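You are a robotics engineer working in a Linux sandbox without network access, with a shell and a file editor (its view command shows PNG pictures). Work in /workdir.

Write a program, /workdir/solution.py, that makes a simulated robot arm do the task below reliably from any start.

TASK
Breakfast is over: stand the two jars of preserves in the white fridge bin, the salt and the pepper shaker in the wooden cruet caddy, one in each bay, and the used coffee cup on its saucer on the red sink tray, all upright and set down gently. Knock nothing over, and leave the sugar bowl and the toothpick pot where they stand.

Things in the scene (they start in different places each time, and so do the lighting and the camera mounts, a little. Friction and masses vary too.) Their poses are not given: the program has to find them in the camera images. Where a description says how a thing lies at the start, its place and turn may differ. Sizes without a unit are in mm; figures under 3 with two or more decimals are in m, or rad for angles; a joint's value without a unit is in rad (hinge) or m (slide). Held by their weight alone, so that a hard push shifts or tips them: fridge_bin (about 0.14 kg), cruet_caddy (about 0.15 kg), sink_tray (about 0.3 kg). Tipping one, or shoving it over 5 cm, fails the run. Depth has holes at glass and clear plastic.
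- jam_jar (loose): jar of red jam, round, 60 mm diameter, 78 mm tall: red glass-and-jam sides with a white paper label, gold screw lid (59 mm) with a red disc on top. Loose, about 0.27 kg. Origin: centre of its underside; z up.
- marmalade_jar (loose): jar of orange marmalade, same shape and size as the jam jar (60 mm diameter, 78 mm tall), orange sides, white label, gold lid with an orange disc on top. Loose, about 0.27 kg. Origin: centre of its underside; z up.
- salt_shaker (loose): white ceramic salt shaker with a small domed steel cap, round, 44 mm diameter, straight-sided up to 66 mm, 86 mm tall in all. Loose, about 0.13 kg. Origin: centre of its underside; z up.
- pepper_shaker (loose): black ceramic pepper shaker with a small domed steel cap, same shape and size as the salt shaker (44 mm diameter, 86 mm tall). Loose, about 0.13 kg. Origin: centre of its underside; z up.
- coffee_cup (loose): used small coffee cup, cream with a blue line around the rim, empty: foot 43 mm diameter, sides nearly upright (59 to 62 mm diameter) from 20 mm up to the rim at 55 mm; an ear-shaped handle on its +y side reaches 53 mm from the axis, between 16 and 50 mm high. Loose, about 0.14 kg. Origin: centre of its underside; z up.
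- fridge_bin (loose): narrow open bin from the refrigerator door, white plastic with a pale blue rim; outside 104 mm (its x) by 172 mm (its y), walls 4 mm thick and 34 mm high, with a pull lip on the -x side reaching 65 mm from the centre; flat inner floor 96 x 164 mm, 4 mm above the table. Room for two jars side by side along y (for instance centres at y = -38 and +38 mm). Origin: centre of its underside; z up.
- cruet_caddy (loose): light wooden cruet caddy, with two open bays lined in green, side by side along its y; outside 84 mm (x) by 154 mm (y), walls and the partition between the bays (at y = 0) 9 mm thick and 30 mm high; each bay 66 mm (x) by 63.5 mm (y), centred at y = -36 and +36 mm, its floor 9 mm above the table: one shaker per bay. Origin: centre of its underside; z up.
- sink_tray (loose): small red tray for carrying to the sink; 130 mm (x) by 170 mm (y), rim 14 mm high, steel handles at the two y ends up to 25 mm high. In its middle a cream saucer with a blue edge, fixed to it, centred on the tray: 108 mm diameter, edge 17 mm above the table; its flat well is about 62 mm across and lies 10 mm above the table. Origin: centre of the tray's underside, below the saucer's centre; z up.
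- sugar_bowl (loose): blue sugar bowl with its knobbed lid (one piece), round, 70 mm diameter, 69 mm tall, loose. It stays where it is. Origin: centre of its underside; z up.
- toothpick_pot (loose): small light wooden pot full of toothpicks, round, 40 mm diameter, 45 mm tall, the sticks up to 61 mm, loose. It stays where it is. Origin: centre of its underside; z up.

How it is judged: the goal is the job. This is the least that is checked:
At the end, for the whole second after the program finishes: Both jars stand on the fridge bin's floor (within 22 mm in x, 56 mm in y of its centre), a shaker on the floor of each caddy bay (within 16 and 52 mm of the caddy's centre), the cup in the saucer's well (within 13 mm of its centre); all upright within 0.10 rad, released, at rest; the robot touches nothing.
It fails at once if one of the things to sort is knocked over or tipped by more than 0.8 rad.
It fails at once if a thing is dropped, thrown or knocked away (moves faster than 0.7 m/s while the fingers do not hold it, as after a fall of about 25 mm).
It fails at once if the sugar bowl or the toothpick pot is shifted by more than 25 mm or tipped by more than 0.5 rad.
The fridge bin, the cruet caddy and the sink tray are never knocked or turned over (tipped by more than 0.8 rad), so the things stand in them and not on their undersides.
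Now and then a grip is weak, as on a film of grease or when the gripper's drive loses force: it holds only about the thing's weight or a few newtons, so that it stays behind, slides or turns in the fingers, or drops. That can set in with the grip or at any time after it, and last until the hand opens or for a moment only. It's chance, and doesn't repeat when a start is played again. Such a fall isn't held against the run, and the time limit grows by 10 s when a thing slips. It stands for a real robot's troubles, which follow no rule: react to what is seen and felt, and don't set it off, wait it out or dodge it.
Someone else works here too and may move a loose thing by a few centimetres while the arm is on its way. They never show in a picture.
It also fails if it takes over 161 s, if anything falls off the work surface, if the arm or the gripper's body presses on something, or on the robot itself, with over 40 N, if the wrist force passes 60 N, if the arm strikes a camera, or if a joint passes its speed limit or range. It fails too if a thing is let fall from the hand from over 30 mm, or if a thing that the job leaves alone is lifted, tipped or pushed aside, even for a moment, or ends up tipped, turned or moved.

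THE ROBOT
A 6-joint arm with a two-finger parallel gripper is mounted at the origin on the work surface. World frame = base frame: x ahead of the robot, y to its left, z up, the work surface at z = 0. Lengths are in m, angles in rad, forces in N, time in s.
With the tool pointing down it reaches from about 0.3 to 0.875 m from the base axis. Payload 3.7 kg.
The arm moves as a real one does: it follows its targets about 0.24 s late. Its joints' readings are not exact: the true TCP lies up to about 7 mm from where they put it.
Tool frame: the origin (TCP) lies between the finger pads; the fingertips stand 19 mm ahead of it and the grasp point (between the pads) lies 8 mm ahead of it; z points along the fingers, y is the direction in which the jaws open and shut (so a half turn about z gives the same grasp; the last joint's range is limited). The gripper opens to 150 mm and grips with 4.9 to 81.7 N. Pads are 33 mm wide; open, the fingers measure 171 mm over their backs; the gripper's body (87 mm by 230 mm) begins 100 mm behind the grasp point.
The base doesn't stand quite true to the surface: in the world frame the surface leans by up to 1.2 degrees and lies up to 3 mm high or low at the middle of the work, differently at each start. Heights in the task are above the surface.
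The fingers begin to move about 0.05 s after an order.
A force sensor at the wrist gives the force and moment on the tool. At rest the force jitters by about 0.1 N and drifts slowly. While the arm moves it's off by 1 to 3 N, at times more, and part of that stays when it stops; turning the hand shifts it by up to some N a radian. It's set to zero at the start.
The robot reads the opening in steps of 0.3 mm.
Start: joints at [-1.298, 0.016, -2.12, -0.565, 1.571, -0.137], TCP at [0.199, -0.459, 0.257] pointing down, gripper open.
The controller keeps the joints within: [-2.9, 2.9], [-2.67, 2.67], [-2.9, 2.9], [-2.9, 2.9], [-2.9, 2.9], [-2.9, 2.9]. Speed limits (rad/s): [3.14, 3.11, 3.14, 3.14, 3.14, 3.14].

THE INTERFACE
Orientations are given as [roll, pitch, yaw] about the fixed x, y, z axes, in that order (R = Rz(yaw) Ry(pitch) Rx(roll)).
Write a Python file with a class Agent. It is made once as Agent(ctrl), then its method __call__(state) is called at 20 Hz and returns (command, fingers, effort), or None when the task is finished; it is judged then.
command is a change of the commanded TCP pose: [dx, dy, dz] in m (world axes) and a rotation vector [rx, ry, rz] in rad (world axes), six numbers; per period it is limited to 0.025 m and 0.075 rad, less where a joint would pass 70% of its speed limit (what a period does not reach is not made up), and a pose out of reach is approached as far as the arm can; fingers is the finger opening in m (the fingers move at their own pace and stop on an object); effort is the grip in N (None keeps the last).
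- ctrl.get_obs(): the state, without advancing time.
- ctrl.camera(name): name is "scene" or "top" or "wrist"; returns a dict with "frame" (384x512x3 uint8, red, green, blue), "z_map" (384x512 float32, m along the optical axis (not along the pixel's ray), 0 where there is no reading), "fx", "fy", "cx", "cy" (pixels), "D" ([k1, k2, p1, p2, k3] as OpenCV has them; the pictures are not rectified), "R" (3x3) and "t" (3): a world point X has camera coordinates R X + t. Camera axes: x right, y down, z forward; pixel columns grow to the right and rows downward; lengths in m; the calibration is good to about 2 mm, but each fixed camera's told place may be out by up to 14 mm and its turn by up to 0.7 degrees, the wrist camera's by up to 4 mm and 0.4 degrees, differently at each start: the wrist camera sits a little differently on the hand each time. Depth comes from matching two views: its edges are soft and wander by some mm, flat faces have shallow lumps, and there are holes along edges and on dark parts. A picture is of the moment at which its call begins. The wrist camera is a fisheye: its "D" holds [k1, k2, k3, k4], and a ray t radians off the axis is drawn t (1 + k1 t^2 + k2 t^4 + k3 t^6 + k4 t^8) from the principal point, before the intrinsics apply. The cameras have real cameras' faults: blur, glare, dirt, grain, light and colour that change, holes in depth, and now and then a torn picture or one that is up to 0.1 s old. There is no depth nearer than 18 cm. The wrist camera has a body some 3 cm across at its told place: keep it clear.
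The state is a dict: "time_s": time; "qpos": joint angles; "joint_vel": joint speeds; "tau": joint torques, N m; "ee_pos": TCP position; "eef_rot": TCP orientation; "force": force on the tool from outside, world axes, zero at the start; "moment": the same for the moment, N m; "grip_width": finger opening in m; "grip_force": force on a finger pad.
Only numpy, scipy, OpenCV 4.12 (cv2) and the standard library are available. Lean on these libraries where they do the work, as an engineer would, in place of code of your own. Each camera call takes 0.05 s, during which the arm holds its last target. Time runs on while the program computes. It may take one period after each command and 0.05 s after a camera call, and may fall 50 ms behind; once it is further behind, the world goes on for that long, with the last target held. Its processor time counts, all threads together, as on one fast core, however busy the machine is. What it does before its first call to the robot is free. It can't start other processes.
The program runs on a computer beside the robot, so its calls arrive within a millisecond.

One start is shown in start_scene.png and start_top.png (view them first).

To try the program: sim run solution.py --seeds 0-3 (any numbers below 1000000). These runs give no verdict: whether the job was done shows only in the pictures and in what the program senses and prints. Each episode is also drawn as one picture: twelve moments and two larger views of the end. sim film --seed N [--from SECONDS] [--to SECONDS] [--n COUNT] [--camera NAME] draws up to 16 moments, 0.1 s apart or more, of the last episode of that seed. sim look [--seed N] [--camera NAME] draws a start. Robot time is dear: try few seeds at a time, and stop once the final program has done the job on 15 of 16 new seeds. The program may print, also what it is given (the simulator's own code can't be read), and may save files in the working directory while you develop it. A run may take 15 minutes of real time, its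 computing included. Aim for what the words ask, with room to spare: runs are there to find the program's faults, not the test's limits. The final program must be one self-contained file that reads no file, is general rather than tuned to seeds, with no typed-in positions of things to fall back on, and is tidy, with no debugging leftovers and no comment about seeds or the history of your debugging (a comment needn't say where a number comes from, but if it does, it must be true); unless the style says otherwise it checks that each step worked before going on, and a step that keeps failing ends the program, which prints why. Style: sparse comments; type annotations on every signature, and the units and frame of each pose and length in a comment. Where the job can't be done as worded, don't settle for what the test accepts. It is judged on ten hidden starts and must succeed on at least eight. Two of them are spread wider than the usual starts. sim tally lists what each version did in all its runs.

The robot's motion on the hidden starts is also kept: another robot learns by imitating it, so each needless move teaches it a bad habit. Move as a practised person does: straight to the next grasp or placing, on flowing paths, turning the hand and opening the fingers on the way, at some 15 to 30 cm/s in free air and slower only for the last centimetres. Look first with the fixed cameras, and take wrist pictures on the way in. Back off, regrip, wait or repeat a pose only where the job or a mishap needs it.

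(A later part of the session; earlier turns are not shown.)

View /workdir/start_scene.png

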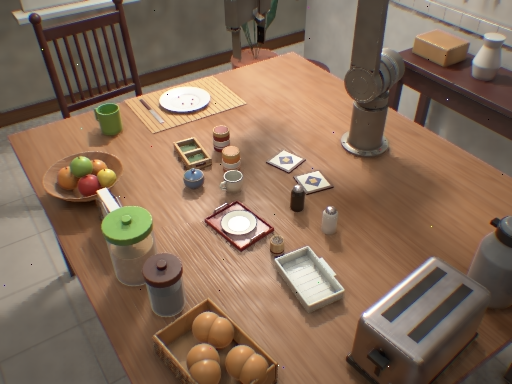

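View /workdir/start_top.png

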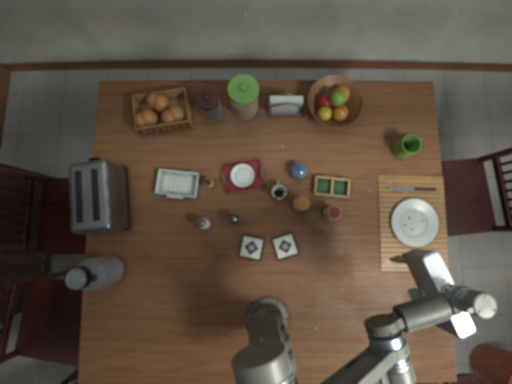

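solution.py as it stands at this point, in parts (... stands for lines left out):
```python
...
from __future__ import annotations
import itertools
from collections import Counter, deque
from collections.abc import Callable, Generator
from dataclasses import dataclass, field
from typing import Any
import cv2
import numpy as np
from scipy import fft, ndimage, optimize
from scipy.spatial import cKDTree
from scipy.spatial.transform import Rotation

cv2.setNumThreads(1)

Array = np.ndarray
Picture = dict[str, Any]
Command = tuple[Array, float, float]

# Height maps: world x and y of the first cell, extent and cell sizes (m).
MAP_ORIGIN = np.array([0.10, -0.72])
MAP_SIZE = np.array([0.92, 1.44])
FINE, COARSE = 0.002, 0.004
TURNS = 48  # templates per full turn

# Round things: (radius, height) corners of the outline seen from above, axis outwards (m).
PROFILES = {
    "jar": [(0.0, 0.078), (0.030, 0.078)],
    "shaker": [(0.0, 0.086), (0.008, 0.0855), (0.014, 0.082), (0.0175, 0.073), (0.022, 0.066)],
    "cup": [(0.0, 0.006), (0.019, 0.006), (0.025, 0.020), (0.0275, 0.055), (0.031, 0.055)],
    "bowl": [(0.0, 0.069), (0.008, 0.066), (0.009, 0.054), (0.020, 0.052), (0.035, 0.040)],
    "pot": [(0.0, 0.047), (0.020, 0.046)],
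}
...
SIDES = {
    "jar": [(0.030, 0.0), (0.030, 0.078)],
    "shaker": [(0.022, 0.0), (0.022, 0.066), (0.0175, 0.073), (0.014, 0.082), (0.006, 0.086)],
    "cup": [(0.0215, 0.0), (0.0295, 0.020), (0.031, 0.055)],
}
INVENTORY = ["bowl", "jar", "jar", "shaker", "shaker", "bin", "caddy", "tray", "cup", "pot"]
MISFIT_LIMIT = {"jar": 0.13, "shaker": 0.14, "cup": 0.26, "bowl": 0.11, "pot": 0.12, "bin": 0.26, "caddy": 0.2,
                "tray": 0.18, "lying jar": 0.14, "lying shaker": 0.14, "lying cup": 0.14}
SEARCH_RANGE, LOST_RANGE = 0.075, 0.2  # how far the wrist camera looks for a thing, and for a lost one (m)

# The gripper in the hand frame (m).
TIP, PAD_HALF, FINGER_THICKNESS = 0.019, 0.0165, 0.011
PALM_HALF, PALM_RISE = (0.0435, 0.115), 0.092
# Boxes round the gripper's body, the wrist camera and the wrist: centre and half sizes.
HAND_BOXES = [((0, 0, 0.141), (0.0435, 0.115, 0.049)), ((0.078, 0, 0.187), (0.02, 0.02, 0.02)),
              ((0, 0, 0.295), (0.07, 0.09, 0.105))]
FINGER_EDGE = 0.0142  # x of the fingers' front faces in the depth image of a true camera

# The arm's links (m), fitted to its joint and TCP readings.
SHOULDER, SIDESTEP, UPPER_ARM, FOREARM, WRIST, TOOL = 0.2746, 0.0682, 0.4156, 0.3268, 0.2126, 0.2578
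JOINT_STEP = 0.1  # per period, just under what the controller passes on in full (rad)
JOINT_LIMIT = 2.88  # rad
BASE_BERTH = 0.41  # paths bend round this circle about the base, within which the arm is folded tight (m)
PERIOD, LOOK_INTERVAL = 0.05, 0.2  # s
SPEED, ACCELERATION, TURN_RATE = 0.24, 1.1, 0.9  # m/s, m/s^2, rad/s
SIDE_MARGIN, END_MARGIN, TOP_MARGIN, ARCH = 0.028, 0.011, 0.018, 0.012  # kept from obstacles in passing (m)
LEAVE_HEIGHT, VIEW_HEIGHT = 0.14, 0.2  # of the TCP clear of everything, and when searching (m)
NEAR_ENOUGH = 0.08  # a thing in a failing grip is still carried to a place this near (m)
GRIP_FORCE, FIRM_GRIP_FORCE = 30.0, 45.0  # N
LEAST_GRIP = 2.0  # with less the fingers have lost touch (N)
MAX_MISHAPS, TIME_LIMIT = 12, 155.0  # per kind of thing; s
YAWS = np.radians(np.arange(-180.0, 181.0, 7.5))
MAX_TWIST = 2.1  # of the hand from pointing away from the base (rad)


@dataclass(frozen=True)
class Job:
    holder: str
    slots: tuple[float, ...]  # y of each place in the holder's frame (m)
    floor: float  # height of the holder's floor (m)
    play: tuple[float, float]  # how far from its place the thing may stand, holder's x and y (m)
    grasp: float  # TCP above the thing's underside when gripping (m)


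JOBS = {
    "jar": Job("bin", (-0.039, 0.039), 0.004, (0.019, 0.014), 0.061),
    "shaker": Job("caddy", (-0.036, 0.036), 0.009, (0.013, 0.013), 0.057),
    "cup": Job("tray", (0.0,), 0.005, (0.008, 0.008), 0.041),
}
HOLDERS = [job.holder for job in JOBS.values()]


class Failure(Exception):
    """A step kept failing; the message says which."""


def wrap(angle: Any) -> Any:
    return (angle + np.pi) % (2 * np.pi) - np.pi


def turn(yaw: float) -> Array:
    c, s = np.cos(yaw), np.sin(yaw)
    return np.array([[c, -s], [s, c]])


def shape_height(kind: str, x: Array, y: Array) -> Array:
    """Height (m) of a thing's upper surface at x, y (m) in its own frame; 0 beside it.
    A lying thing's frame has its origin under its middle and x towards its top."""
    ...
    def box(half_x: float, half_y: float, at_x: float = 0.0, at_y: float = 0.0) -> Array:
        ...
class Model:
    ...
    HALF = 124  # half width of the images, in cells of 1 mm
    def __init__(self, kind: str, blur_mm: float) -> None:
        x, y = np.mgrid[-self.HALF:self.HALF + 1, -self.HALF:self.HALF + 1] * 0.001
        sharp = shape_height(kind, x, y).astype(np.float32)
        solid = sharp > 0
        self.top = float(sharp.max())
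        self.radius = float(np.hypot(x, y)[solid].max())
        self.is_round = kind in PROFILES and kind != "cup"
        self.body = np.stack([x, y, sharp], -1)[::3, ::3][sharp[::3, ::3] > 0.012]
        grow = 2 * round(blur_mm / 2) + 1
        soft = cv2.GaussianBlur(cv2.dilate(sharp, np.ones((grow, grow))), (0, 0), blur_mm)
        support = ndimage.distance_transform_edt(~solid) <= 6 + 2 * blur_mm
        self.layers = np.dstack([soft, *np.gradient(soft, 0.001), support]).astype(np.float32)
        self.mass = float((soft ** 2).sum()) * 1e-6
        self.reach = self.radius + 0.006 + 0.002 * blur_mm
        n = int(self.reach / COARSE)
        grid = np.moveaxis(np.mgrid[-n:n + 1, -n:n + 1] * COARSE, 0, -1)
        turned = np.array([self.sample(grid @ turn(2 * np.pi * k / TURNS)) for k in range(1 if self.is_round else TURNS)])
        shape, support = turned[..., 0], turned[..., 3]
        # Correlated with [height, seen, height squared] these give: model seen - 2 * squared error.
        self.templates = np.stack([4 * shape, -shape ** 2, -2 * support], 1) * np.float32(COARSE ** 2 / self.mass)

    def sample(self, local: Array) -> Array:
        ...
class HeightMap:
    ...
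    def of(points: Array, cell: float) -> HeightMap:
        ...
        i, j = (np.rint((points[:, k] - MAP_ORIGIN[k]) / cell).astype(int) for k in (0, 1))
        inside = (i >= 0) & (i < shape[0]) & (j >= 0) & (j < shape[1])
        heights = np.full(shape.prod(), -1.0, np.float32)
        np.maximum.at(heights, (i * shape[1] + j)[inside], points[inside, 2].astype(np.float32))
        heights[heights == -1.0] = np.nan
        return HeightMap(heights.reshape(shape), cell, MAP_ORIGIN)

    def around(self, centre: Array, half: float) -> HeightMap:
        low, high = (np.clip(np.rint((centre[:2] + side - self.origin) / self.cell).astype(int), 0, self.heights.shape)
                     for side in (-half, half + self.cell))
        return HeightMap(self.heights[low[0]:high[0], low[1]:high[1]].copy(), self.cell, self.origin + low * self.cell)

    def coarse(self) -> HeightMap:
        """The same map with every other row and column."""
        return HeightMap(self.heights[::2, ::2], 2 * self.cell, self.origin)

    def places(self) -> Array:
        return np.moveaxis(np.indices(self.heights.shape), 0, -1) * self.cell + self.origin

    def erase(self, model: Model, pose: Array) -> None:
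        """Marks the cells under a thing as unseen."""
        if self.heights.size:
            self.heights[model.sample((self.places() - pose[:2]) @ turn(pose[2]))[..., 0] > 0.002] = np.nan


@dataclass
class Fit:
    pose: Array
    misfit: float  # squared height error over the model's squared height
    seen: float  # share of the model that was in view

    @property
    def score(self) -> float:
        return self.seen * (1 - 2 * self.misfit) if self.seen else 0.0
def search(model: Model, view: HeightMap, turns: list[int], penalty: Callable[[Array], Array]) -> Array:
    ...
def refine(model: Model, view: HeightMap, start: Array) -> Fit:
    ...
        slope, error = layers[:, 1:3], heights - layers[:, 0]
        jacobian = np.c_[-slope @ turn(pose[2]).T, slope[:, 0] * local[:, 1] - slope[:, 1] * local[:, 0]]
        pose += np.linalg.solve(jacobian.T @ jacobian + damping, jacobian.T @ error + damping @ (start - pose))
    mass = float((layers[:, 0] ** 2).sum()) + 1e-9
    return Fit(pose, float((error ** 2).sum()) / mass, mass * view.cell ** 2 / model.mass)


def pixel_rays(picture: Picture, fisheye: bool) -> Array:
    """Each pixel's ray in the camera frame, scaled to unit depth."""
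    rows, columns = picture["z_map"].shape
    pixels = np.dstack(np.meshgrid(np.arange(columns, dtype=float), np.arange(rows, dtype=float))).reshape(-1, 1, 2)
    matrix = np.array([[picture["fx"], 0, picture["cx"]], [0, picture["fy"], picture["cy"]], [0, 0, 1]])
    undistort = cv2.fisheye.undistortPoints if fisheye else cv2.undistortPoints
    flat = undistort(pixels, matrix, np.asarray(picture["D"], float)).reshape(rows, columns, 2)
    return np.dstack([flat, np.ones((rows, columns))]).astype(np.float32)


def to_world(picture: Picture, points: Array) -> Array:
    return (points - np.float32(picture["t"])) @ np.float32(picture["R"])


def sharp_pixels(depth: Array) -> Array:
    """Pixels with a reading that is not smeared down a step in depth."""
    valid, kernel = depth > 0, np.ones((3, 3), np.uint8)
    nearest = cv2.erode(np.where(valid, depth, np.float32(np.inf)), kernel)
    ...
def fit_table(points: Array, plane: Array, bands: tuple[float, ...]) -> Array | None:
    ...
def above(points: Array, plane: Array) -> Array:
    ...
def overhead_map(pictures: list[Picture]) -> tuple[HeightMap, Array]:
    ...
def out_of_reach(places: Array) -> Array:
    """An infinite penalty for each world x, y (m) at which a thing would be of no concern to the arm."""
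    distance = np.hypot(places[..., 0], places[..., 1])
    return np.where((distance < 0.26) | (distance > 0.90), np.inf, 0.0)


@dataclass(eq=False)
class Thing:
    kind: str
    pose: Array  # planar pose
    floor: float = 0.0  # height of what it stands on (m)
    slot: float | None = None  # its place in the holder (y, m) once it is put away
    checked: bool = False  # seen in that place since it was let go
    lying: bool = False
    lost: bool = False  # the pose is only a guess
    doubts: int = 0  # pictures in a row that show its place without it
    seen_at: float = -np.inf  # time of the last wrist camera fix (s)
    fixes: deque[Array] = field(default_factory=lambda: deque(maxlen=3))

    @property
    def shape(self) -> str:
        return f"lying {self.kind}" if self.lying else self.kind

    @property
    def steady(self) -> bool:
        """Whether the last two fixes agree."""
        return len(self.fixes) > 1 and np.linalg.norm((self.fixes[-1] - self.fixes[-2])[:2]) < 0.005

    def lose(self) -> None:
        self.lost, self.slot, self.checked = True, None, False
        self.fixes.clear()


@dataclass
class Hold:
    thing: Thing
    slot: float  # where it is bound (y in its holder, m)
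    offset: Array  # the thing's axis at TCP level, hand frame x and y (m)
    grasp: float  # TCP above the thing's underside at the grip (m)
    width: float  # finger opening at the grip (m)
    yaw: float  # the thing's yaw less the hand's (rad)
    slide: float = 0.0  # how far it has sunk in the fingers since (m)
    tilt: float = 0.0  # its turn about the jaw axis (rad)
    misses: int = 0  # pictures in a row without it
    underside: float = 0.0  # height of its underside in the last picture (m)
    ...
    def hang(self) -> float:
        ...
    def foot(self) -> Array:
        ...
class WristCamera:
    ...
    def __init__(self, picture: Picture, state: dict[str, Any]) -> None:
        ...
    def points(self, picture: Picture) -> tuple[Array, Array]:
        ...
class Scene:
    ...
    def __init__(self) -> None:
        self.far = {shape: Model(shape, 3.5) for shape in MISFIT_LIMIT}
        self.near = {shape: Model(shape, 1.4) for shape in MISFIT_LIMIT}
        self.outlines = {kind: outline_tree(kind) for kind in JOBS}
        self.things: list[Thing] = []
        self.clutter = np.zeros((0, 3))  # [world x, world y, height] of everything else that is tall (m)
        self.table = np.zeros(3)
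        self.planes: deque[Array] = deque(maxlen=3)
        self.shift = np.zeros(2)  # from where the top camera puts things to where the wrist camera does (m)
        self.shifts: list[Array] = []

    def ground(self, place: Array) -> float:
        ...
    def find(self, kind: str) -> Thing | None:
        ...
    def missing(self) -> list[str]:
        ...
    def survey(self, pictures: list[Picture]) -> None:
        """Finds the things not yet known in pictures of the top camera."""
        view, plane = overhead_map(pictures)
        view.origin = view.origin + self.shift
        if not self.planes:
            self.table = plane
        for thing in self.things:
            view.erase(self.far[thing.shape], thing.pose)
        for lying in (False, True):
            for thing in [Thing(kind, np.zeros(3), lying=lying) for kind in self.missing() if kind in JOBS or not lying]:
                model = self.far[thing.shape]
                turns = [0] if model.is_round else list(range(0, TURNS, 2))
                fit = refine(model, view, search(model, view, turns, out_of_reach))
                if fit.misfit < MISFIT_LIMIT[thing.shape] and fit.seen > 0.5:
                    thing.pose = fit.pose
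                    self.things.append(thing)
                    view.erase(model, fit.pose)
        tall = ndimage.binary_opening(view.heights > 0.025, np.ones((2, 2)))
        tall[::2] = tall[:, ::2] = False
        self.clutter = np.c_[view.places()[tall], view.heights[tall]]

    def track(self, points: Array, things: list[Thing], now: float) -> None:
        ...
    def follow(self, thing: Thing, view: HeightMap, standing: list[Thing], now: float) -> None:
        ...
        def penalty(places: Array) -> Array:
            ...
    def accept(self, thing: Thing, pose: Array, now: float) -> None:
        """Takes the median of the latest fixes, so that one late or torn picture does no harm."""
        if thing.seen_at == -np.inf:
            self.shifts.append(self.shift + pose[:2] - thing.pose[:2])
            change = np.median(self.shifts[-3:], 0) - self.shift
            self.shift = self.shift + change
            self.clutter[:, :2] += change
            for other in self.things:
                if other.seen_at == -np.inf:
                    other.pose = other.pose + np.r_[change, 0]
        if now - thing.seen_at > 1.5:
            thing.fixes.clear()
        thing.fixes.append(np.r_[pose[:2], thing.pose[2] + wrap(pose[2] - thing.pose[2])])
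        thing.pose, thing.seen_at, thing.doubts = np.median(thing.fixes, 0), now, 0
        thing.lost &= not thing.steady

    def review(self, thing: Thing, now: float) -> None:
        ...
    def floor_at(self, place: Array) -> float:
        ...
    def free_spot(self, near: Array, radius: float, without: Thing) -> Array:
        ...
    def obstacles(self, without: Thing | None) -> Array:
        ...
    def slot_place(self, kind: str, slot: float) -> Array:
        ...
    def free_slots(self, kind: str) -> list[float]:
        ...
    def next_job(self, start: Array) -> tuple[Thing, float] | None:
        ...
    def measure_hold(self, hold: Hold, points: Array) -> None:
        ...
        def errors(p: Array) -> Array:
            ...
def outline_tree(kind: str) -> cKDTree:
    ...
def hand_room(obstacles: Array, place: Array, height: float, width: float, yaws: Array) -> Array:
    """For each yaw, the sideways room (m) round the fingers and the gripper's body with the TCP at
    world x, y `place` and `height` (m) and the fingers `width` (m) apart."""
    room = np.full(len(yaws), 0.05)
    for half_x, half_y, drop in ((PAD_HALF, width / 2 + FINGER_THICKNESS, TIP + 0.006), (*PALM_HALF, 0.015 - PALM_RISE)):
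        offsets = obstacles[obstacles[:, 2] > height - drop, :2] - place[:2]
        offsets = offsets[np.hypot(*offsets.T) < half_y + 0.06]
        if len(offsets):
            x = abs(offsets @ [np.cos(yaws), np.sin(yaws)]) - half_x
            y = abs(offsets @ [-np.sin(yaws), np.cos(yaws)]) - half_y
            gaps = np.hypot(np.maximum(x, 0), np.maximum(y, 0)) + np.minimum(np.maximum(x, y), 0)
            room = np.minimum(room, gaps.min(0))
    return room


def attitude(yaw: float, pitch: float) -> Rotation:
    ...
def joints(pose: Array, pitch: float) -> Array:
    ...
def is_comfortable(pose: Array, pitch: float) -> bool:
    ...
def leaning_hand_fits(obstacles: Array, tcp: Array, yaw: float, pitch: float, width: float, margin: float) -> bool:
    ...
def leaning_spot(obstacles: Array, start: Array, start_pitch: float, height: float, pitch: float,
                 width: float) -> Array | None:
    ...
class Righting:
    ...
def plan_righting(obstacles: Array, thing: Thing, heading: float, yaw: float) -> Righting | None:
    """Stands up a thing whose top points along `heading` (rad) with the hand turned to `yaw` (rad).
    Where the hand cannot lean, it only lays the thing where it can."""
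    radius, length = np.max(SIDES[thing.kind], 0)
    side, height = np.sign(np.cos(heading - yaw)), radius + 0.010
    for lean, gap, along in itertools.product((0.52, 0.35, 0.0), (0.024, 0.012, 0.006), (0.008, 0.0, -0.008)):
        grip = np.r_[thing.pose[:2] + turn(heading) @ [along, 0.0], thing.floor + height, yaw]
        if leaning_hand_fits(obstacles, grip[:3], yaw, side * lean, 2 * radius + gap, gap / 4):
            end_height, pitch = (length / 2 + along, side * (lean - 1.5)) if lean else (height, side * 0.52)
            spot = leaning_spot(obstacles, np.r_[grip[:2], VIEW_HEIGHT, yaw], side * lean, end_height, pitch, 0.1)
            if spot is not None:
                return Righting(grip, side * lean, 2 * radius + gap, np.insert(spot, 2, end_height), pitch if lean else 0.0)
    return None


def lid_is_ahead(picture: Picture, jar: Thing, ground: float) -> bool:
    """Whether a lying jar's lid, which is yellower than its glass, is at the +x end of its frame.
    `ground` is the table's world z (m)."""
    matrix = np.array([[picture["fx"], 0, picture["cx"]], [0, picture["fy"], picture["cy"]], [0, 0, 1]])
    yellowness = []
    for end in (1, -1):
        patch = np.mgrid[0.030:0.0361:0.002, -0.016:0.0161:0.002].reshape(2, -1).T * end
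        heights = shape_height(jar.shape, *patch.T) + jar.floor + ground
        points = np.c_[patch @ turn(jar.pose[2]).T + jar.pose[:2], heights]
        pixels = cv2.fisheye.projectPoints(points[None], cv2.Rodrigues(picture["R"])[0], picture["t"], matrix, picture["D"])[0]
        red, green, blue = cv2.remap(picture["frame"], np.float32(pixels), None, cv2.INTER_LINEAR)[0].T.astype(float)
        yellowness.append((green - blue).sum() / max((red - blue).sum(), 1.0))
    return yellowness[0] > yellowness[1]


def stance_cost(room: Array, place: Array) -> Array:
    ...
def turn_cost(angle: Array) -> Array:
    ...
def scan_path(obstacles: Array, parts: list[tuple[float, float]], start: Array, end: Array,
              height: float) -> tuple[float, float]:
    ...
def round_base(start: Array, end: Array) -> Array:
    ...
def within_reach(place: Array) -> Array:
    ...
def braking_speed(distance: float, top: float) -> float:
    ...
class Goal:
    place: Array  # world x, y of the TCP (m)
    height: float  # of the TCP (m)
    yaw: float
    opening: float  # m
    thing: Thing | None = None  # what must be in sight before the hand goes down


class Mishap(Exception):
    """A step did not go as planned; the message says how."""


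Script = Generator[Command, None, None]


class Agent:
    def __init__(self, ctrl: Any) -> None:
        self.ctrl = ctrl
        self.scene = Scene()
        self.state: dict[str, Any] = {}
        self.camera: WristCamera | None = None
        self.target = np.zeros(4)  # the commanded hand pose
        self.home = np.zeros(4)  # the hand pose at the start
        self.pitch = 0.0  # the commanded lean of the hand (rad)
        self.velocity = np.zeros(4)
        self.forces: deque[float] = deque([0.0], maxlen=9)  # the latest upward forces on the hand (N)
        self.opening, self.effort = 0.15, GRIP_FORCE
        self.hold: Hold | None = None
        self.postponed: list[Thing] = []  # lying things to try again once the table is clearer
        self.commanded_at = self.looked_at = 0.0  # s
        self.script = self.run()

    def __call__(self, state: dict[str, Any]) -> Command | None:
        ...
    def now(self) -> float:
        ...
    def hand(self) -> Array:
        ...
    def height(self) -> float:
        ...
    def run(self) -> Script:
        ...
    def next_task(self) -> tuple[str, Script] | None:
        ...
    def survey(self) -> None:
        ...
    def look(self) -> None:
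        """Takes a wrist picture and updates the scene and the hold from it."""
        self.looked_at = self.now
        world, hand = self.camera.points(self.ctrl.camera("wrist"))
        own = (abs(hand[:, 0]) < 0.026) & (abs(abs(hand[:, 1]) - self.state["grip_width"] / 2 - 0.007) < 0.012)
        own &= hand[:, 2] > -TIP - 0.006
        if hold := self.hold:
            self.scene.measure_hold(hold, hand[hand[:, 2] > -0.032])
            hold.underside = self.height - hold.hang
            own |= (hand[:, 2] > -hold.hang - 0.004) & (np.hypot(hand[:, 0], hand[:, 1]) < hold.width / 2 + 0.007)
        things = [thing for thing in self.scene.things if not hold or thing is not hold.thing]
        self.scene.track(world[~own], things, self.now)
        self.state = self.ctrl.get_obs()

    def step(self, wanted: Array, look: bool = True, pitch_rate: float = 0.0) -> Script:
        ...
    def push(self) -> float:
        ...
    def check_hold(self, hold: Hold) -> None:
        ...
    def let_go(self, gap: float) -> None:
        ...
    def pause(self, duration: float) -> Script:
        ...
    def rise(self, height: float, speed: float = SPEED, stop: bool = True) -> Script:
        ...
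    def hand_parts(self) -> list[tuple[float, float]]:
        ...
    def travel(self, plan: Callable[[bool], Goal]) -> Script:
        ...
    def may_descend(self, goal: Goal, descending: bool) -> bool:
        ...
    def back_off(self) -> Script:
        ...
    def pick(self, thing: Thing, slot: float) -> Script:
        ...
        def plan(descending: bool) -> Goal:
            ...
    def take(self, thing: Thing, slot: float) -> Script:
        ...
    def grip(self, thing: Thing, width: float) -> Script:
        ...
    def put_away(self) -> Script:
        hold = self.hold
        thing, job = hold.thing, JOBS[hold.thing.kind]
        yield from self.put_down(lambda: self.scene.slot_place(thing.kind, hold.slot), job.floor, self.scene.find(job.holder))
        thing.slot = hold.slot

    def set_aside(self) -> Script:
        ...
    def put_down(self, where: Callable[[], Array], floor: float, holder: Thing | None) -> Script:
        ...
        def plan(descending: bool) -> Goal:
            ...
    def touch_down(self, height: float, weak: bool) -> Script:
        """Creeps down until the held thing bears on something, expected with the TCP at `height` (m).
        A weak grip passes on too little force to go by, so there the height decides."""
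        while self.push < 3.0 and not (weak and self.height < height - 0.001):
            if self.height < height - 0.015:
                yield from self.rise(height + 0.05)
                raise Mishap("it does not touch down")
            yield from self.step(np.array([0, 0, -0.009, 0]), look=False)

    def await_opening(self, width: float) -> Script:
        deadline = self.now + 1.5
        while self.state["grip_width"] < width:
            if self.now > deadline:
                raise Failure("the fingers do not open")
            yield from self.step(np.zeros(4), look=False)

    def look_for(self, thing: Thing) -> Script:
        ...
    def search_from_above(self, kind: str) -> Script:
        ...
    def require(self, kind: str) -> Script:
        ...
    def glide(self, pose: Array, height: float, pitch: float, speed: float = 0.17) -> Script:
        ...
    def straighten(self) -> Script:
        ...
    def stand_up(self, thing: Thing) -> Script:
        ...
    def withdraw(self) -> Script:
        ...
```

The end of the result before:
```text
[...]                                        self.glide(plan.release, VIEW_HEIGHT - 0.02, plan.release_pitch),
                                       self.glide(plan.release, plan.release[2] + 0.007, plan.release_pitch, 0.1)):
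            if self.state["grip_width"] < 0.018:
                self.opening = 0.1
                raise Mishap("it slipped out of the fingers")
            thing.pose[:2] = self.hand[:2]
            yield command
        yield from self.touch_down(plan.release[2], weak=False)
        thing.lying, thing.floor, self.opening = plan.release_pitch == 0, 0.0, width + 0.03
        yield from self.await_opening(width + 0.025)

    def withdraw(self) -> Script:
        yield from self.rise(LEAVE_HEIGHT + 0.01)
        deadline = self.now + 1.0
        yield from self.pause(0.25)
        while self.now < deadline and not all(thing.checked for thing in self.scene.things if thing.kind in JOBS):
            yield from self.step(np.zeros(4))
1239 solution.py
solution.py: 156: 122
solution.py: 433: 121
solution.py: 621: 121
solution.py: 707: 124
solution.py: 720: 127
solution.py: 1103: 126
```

```bash
cd /workdir; python3 - <<'E'
s=open('solution.py').read()
def rep(a,b):
    global s
    assert s.count(a)>=1,a
    s=s.replace(a,b)
rep('''            self.scene.measure_hold(hold, hand[hand[:, 2] > -0.032])
            hold.underside = self.height - hold.hang
''','''            self.scene.measure_hold(hold, hand[hand[:, 2] > -0.032])
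            if hold.underside is None and not hold.misses and self.height < hold.thing.floor + hold.grasp + 0.002:
                hold.grasp, hold.slide = hold.grasp + hold.slide, 0.0  # not lifted yet, so it cannot have slid
                hold.thing.floor = self.height - hold.hang
            hold.underside = self.height - hold.hang
''')
rep("underside: float = 0.0  # height","underside: float | None = None  # height")
rep("while self.push < 3.0 and not (weak and self.height < height - 0.001):","while self.push < (3.0 if self.height < height + 0.003 else 7.0):\n            if weak and self.height < height - 0.001:\n                return")
rep('''

class Mishap(Exception):
    """A step did not go as planned; the message says how."""


Script = Generator[Command, None, None]
''','')
rep('''class Failure(Exception):''','''class Mishap(Exception):
    """A step did not go as planned; the message says how."""


class Failure(Exception):''')
rep("Command = tuple[Array, float, float]\n","Command = tuple[Array, float, float]\nScript = Generator[Command, None, None]\n")
rep('''def pixel_rays(''','''def intrinsics(picture: Picture) -> Array:
    return np.array([[picture["fx"], 0, picture["cx"]], [0, picture["fy"], picture["cy"]], [0, 0, 1]])


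def pixel_rays(''')
rep('''    matrix = np.array([[picture["fx"], 0, picture["cx"]], [0, picture["fy"], picture["cy"]], [0, 0, 1]])
    undistort''','''    undistort''')
rep("undistort(pixels, matrix, ","undistort(pixels, intrinsics(picture), ")
rep('''    matrix = np.array([[picture["fx"], 0, picture["cx"]], [0, picture["fy"], picture["cy"]], [0, 0, 1]])
    yellowness''','''    rotation = cv2.Rodrigues(picture["R"])[0]
    yellowness''')
rep('''cv2.Rodrigues(picture["R"])[0], picture["t"], matrix, picture["D"])[0]''','''rotation, picture["t"], intrinsics(picture), picture["D"])[0]''')
rep("HAND_BOXES = [((0, 0, 0.141), (0.0435, 0.115, 0.049)),","HAND_BOXES = [((0, 0, PALM_RISE + 0.049), (*PALM_HALF, 0.049)),")
rep('''        turned = np.array([self.sample(grid @ turn(2 * np.pi * k / TURNS)) for k in range(1 if self.is_round else TURNS)])
''','''        yaws = 2 * np.pi / TURNS * np.arange(1 if self.is_round else TURNS)
        turned = np.array([self.sample(grid @ turn(yaw)) for yaw in yaws])
''')
rep('''            for thing in [Thing(kind, np.zeros(3), lying=lying) for kind in self.missing() if kind in JOBS or not lying]:
''','''            for kind in [kind for kind in self.missing() if kind in JOBS or not lying]:
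                thing = Thing(kind, np.zeros(3), lying=lying)
''')
rep('''    for half_x, half_y, drop in ((PAD_HALF, width / 2 + FINGER_THICKNESS, TIP + 0.006), (*PALM_HALF, 0.015 - PALM_RISE)):
''','''    fingers, palm = (PAD_HALF, width / 2 + FINGER_THICKNESS, TIP + 0.006), (*PALM_HALF, 0.015 - PALM_RISE)
    for half_x, half_y, drop in (fingers, palm):
''')
rep('''                return Righting(grip, side * lean, 2 * radius + gap, np.insert(spot, 2, end_height), pitch if lean else 0.0)
''','''                release = np.insert(spot, 2, end_height)
                return Righting(grip, side * lean, 2 * radius + gap, release, pitch if lean else 0.0)
''')
rep('''        yield from self.put_down(lambda: self.scene.slot_place(thing.kind, hold.slot), job.floor, self.scene.find(job.holder))
''','''        holder = self.scene.find(job.holder)
        yield from self.put_down(lambda: self.scene.slot_place(thing.kind, hold.slot), job.floor, holder)
''')
rep("floor: float  # height of the holder's floor (m)","floor: float  # height at which the thing comes to rest in the holder (m)")
rep('''0.005, (0.008, 0.008), 0.041),''','''0.005, (0.008, 0.008), 0.041),  # it rests 5 mm below the well's visible face''')
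rep('''        self.velocity = np.zeros(4)
''','''        self.velocity = np.zeros(4)  # of the commanded hand pose (m/s, rad/s)
''')
rep("self.opening, self.effort = 0.15, GRIP_FORCE\n","self.opening, self.effort = 0.15, GRIP_FORCE  # m, N\n")
rep('''        self.table = np.zeros(3)
''','''        self.table = np.zeros(3)  # its plane, as fit_table gives it
''')
rep("    pose: Array\n    misfit","    pose: Array  # planar pose\n    misfit")
rep('''def to_world(picture: Picture, points: Array) -> Array:
''','''def to_world(picture: Picture, points: Array) -> Array:
    """Points (m) taken from the camera's frame to the world frame."""
''')
rep('''    def around(self, centre: Array, half: float) -> HeightMap:
''','''    def around(self, centre: Array, half: float) -> HeightMap:
        """A copy of the square of half width `half` (m) about world x, y `centre` (m)."""
''')
rep('''    def places(self) -> Array:
''','''    def places(self) -> Array:
        """World x, y (m) of every cell."""
''')
rep("Marks the cells under a thing as unseen.","Marks the cells under a thing at this planar pose as unseen.")
rep("Takes the median of the latest fixes, so that one late or torn picture does no harm.","Adds a fix (a planar pose) and takes the median of the latest, so a late or torn picture does no harm.")
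rep('''    def await_opening(self, width: float) -> Script:
''','''    def await_opening(self, width: float) -> Script:
        """Waits until the fingers are `width` (m) apart."""
''')
rep('''        self.top = float(sharp.max())
        self.radius = float(np.hypot(x, y)[solid].max())
''','''        self.top = float(sharp.max())  # m
        self.radius = float(np.hypot(x, y)[solid].max())  # m
''')
rep("        self.body = np.stack([x, y, sharp], -1)[::3, ::3][sharp[::3, ::3] > 0.012]","        self.body = np.stack([x, y, sharp], -1)[::3, ::3][sharp[::3, ::3] > 0.012]  # own x, y and height (m)")
rep("self.reach = self.radius + 0.006 + 0.002 * blur_mm","self.reach = self.radius + 0.006 + 0.002 * blur_mm  # radius of the support (m)")
rep("    yaw: float\n    opening: float  # m\n    thing","    yaw: float  # world (rad)\n    opening: float  # m\n    thing")
open('solution.py','w').write(s)
E
rm part1.py part2.py; cat > mk.sh <<'E'
cat solution.py devtail.py > dev.py; cat dev.py droptail.py > drop.py; cat dev.py shifttail.py > shift.py
E
cat > shifttail.py <<'E'

_Dev = Agent
class Agent(_Dev):
    done = set(); rng = np.random.default_rng(3)
    def __call__(s, st):
        r = super().__call__(st)
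        if r is None or not s.hold or id(s.hold) in s.done: return r
        h = s.hold; H = s.scene.find(JOBS[h.thing.kind].holder)
        if np.linalg.norm(s.scene.slot_place(h.thing.kind, h.slot) - s.hand[:2]) < 0.08:
            s.done.add(id(h)); s.keep = getattr(s, 'keep', []) + [h]; a = s.rng.uniform(0, 6.3); d = np.r_[0.035 * np.cos(a), 0.035 * np.sin(a), s.rng.uniform(-0.2, 0.2)]
            H.pose = H.pose + d
            for f in H.fixes: f += d
            print('SHIFT %.1f' % s.now, H.kind, d.round(3))
        return r
E
sh mk.sh; awk 'length>120{print FNR": "length}' solution.py; sim run shift.py --seeds 20,21
```

```text
seed 20: ran (34.91 s, 0.16 s of it while the program computed)
  peaks (forces smoothed over 0.04 s; joint_speed as a share of its limit): {'wrist_N': 7.83, 'joint_speed': 0.37}; upsets: ['jam_jar was moved 26 mm at 0.9 s']
  printed:
    LOG /workdir/data/r488806
    1.5 JUMP jar [-11.0, 8.0, -0.0] last seen 0.8
    1.7 JUMP jar [-11.0, 7.0, 0.0] last seen 1.4
    SHIFT 5.7 bin [ 0.03   0.018 -0.105]
    7.1 rel jar dz 0.6 push 10.2; SHIFT 11.1 bin [ 0.012 -0.033  0.033]
    11.2 JUMP bin [11.0, -33.0, 27.0] last seen 11.0
    11.4 JUMP bin [-11.0, 31.0, -34.0] last seen 11.2
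    12.9 rel jar dz 0.5 push 6.9; SHIFT 18.0 caddy [ 0.029  0.02  -0.027]
    18.1 JUMP caddy [29.0, 20.0, -27.0] last seen 17.8
    18.3 JUMP caddy [-29.0, -20.0, 22.0] last seen 18.0
    19.7 rel shaker dz -0.2 push 4.8; SHIFT 25.2 tray [-0.035  0.004 -0.136]
    25.2 JUMP tray [-35.0, 4.0, -136.0] last seen 25.1
    25.3 JUMP tray [18.0, -2.0, 68.0] last seen 25.1
    25.5 JUMP tray [17.0, -2.0, 68.0] last seen 25.3
    26.7 rel cup dz -0.5 push 6.5; SHIFT 30.9 caddy [-0.003 -0.035 -0.155]
    30.9 JUMP caddy [-3.0, -35.0, -155.0] last seen 30.8
    31.2 JUMP caddy [3.0, 34.0, 153.0] last seen 31.0
    32.7 rel shaker dz -0.7 push 6.4; All five things are in their places after 33.6 s.
    END jar [1.0, 38.0] jar [0.0, -39.0] shaker [-3.0, -36.0] shaker [-1.0, 37.0] cup [-0.0, 1.0]
seed 21: ran (31.24 s, 0.19 s of it while the program computed)
  peaks (forces smoothed over 0.04 s; joint_speed as a share of its limit): {'wrist_N': 8.57, 'joint_speed': 0.24}
  printed:
    LOG /workdir/data/r919836
    SHIFT 4.2 bin [ 0.03   0.018 -0.105]
    4.2 JUMP bin [30.0, 18.0, -105.0] last seen 4.1
    4.6 JUMP bin [-30.0, -18.0, 100.0] last seen 4.3
    6.0 rel jar dz 1.0 push 5.8; SHIFT 9.6 bin [ 0.012 -0.033  0.033]
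    9.6 JUMP bin [12.0, -33.0, 33.0] last seen 9.5
    10.0 JUMP bin [-12.0, 30.0, -33.0] last seen 9.7
    11.7 rel jar dz 0.9 push 6.6; SHIFT 16.6 caddy [ 0.029  0.02  -0.027]
    18.0 rel shaker dz -0.1 push 3.0; SHIFT 21.9 caddy [-0.035  0.004 -0.136]
    21.9 JUMP caddy [-35.0, 4.0, -136.0] last seen 21.8
    22.3 JUMP caddy [34.0, -4.0, 132.0] last seen 22.0
    23.8 rel shaker dz -0.4 push 7.1; SHIFT 27.2 tray [-0.003 -0.035 -0.155]
    27.3 JUMP tray [-3.0, -35.0, -151.0] last seen 27.0
    27.5 JUMP tray [3.0, 35.0, 151.0] last seen 27.2
    28.9 rel cup dz -0.1 push 6.6; All five things are in their places after 29.9 s.
    END jar [2.0, 35.0] jar [2.0, -43.0] shaker(UNSEEN) [-1.0, -36.0] shaker [-1.0, 36.0] cup [-1.0, -0.0]
seed 20 drawn, picture: /workdir/pics/film_40_20.png
seed 21 drawn, picture: /workdir/pics/film_40_21.png
2 run
```

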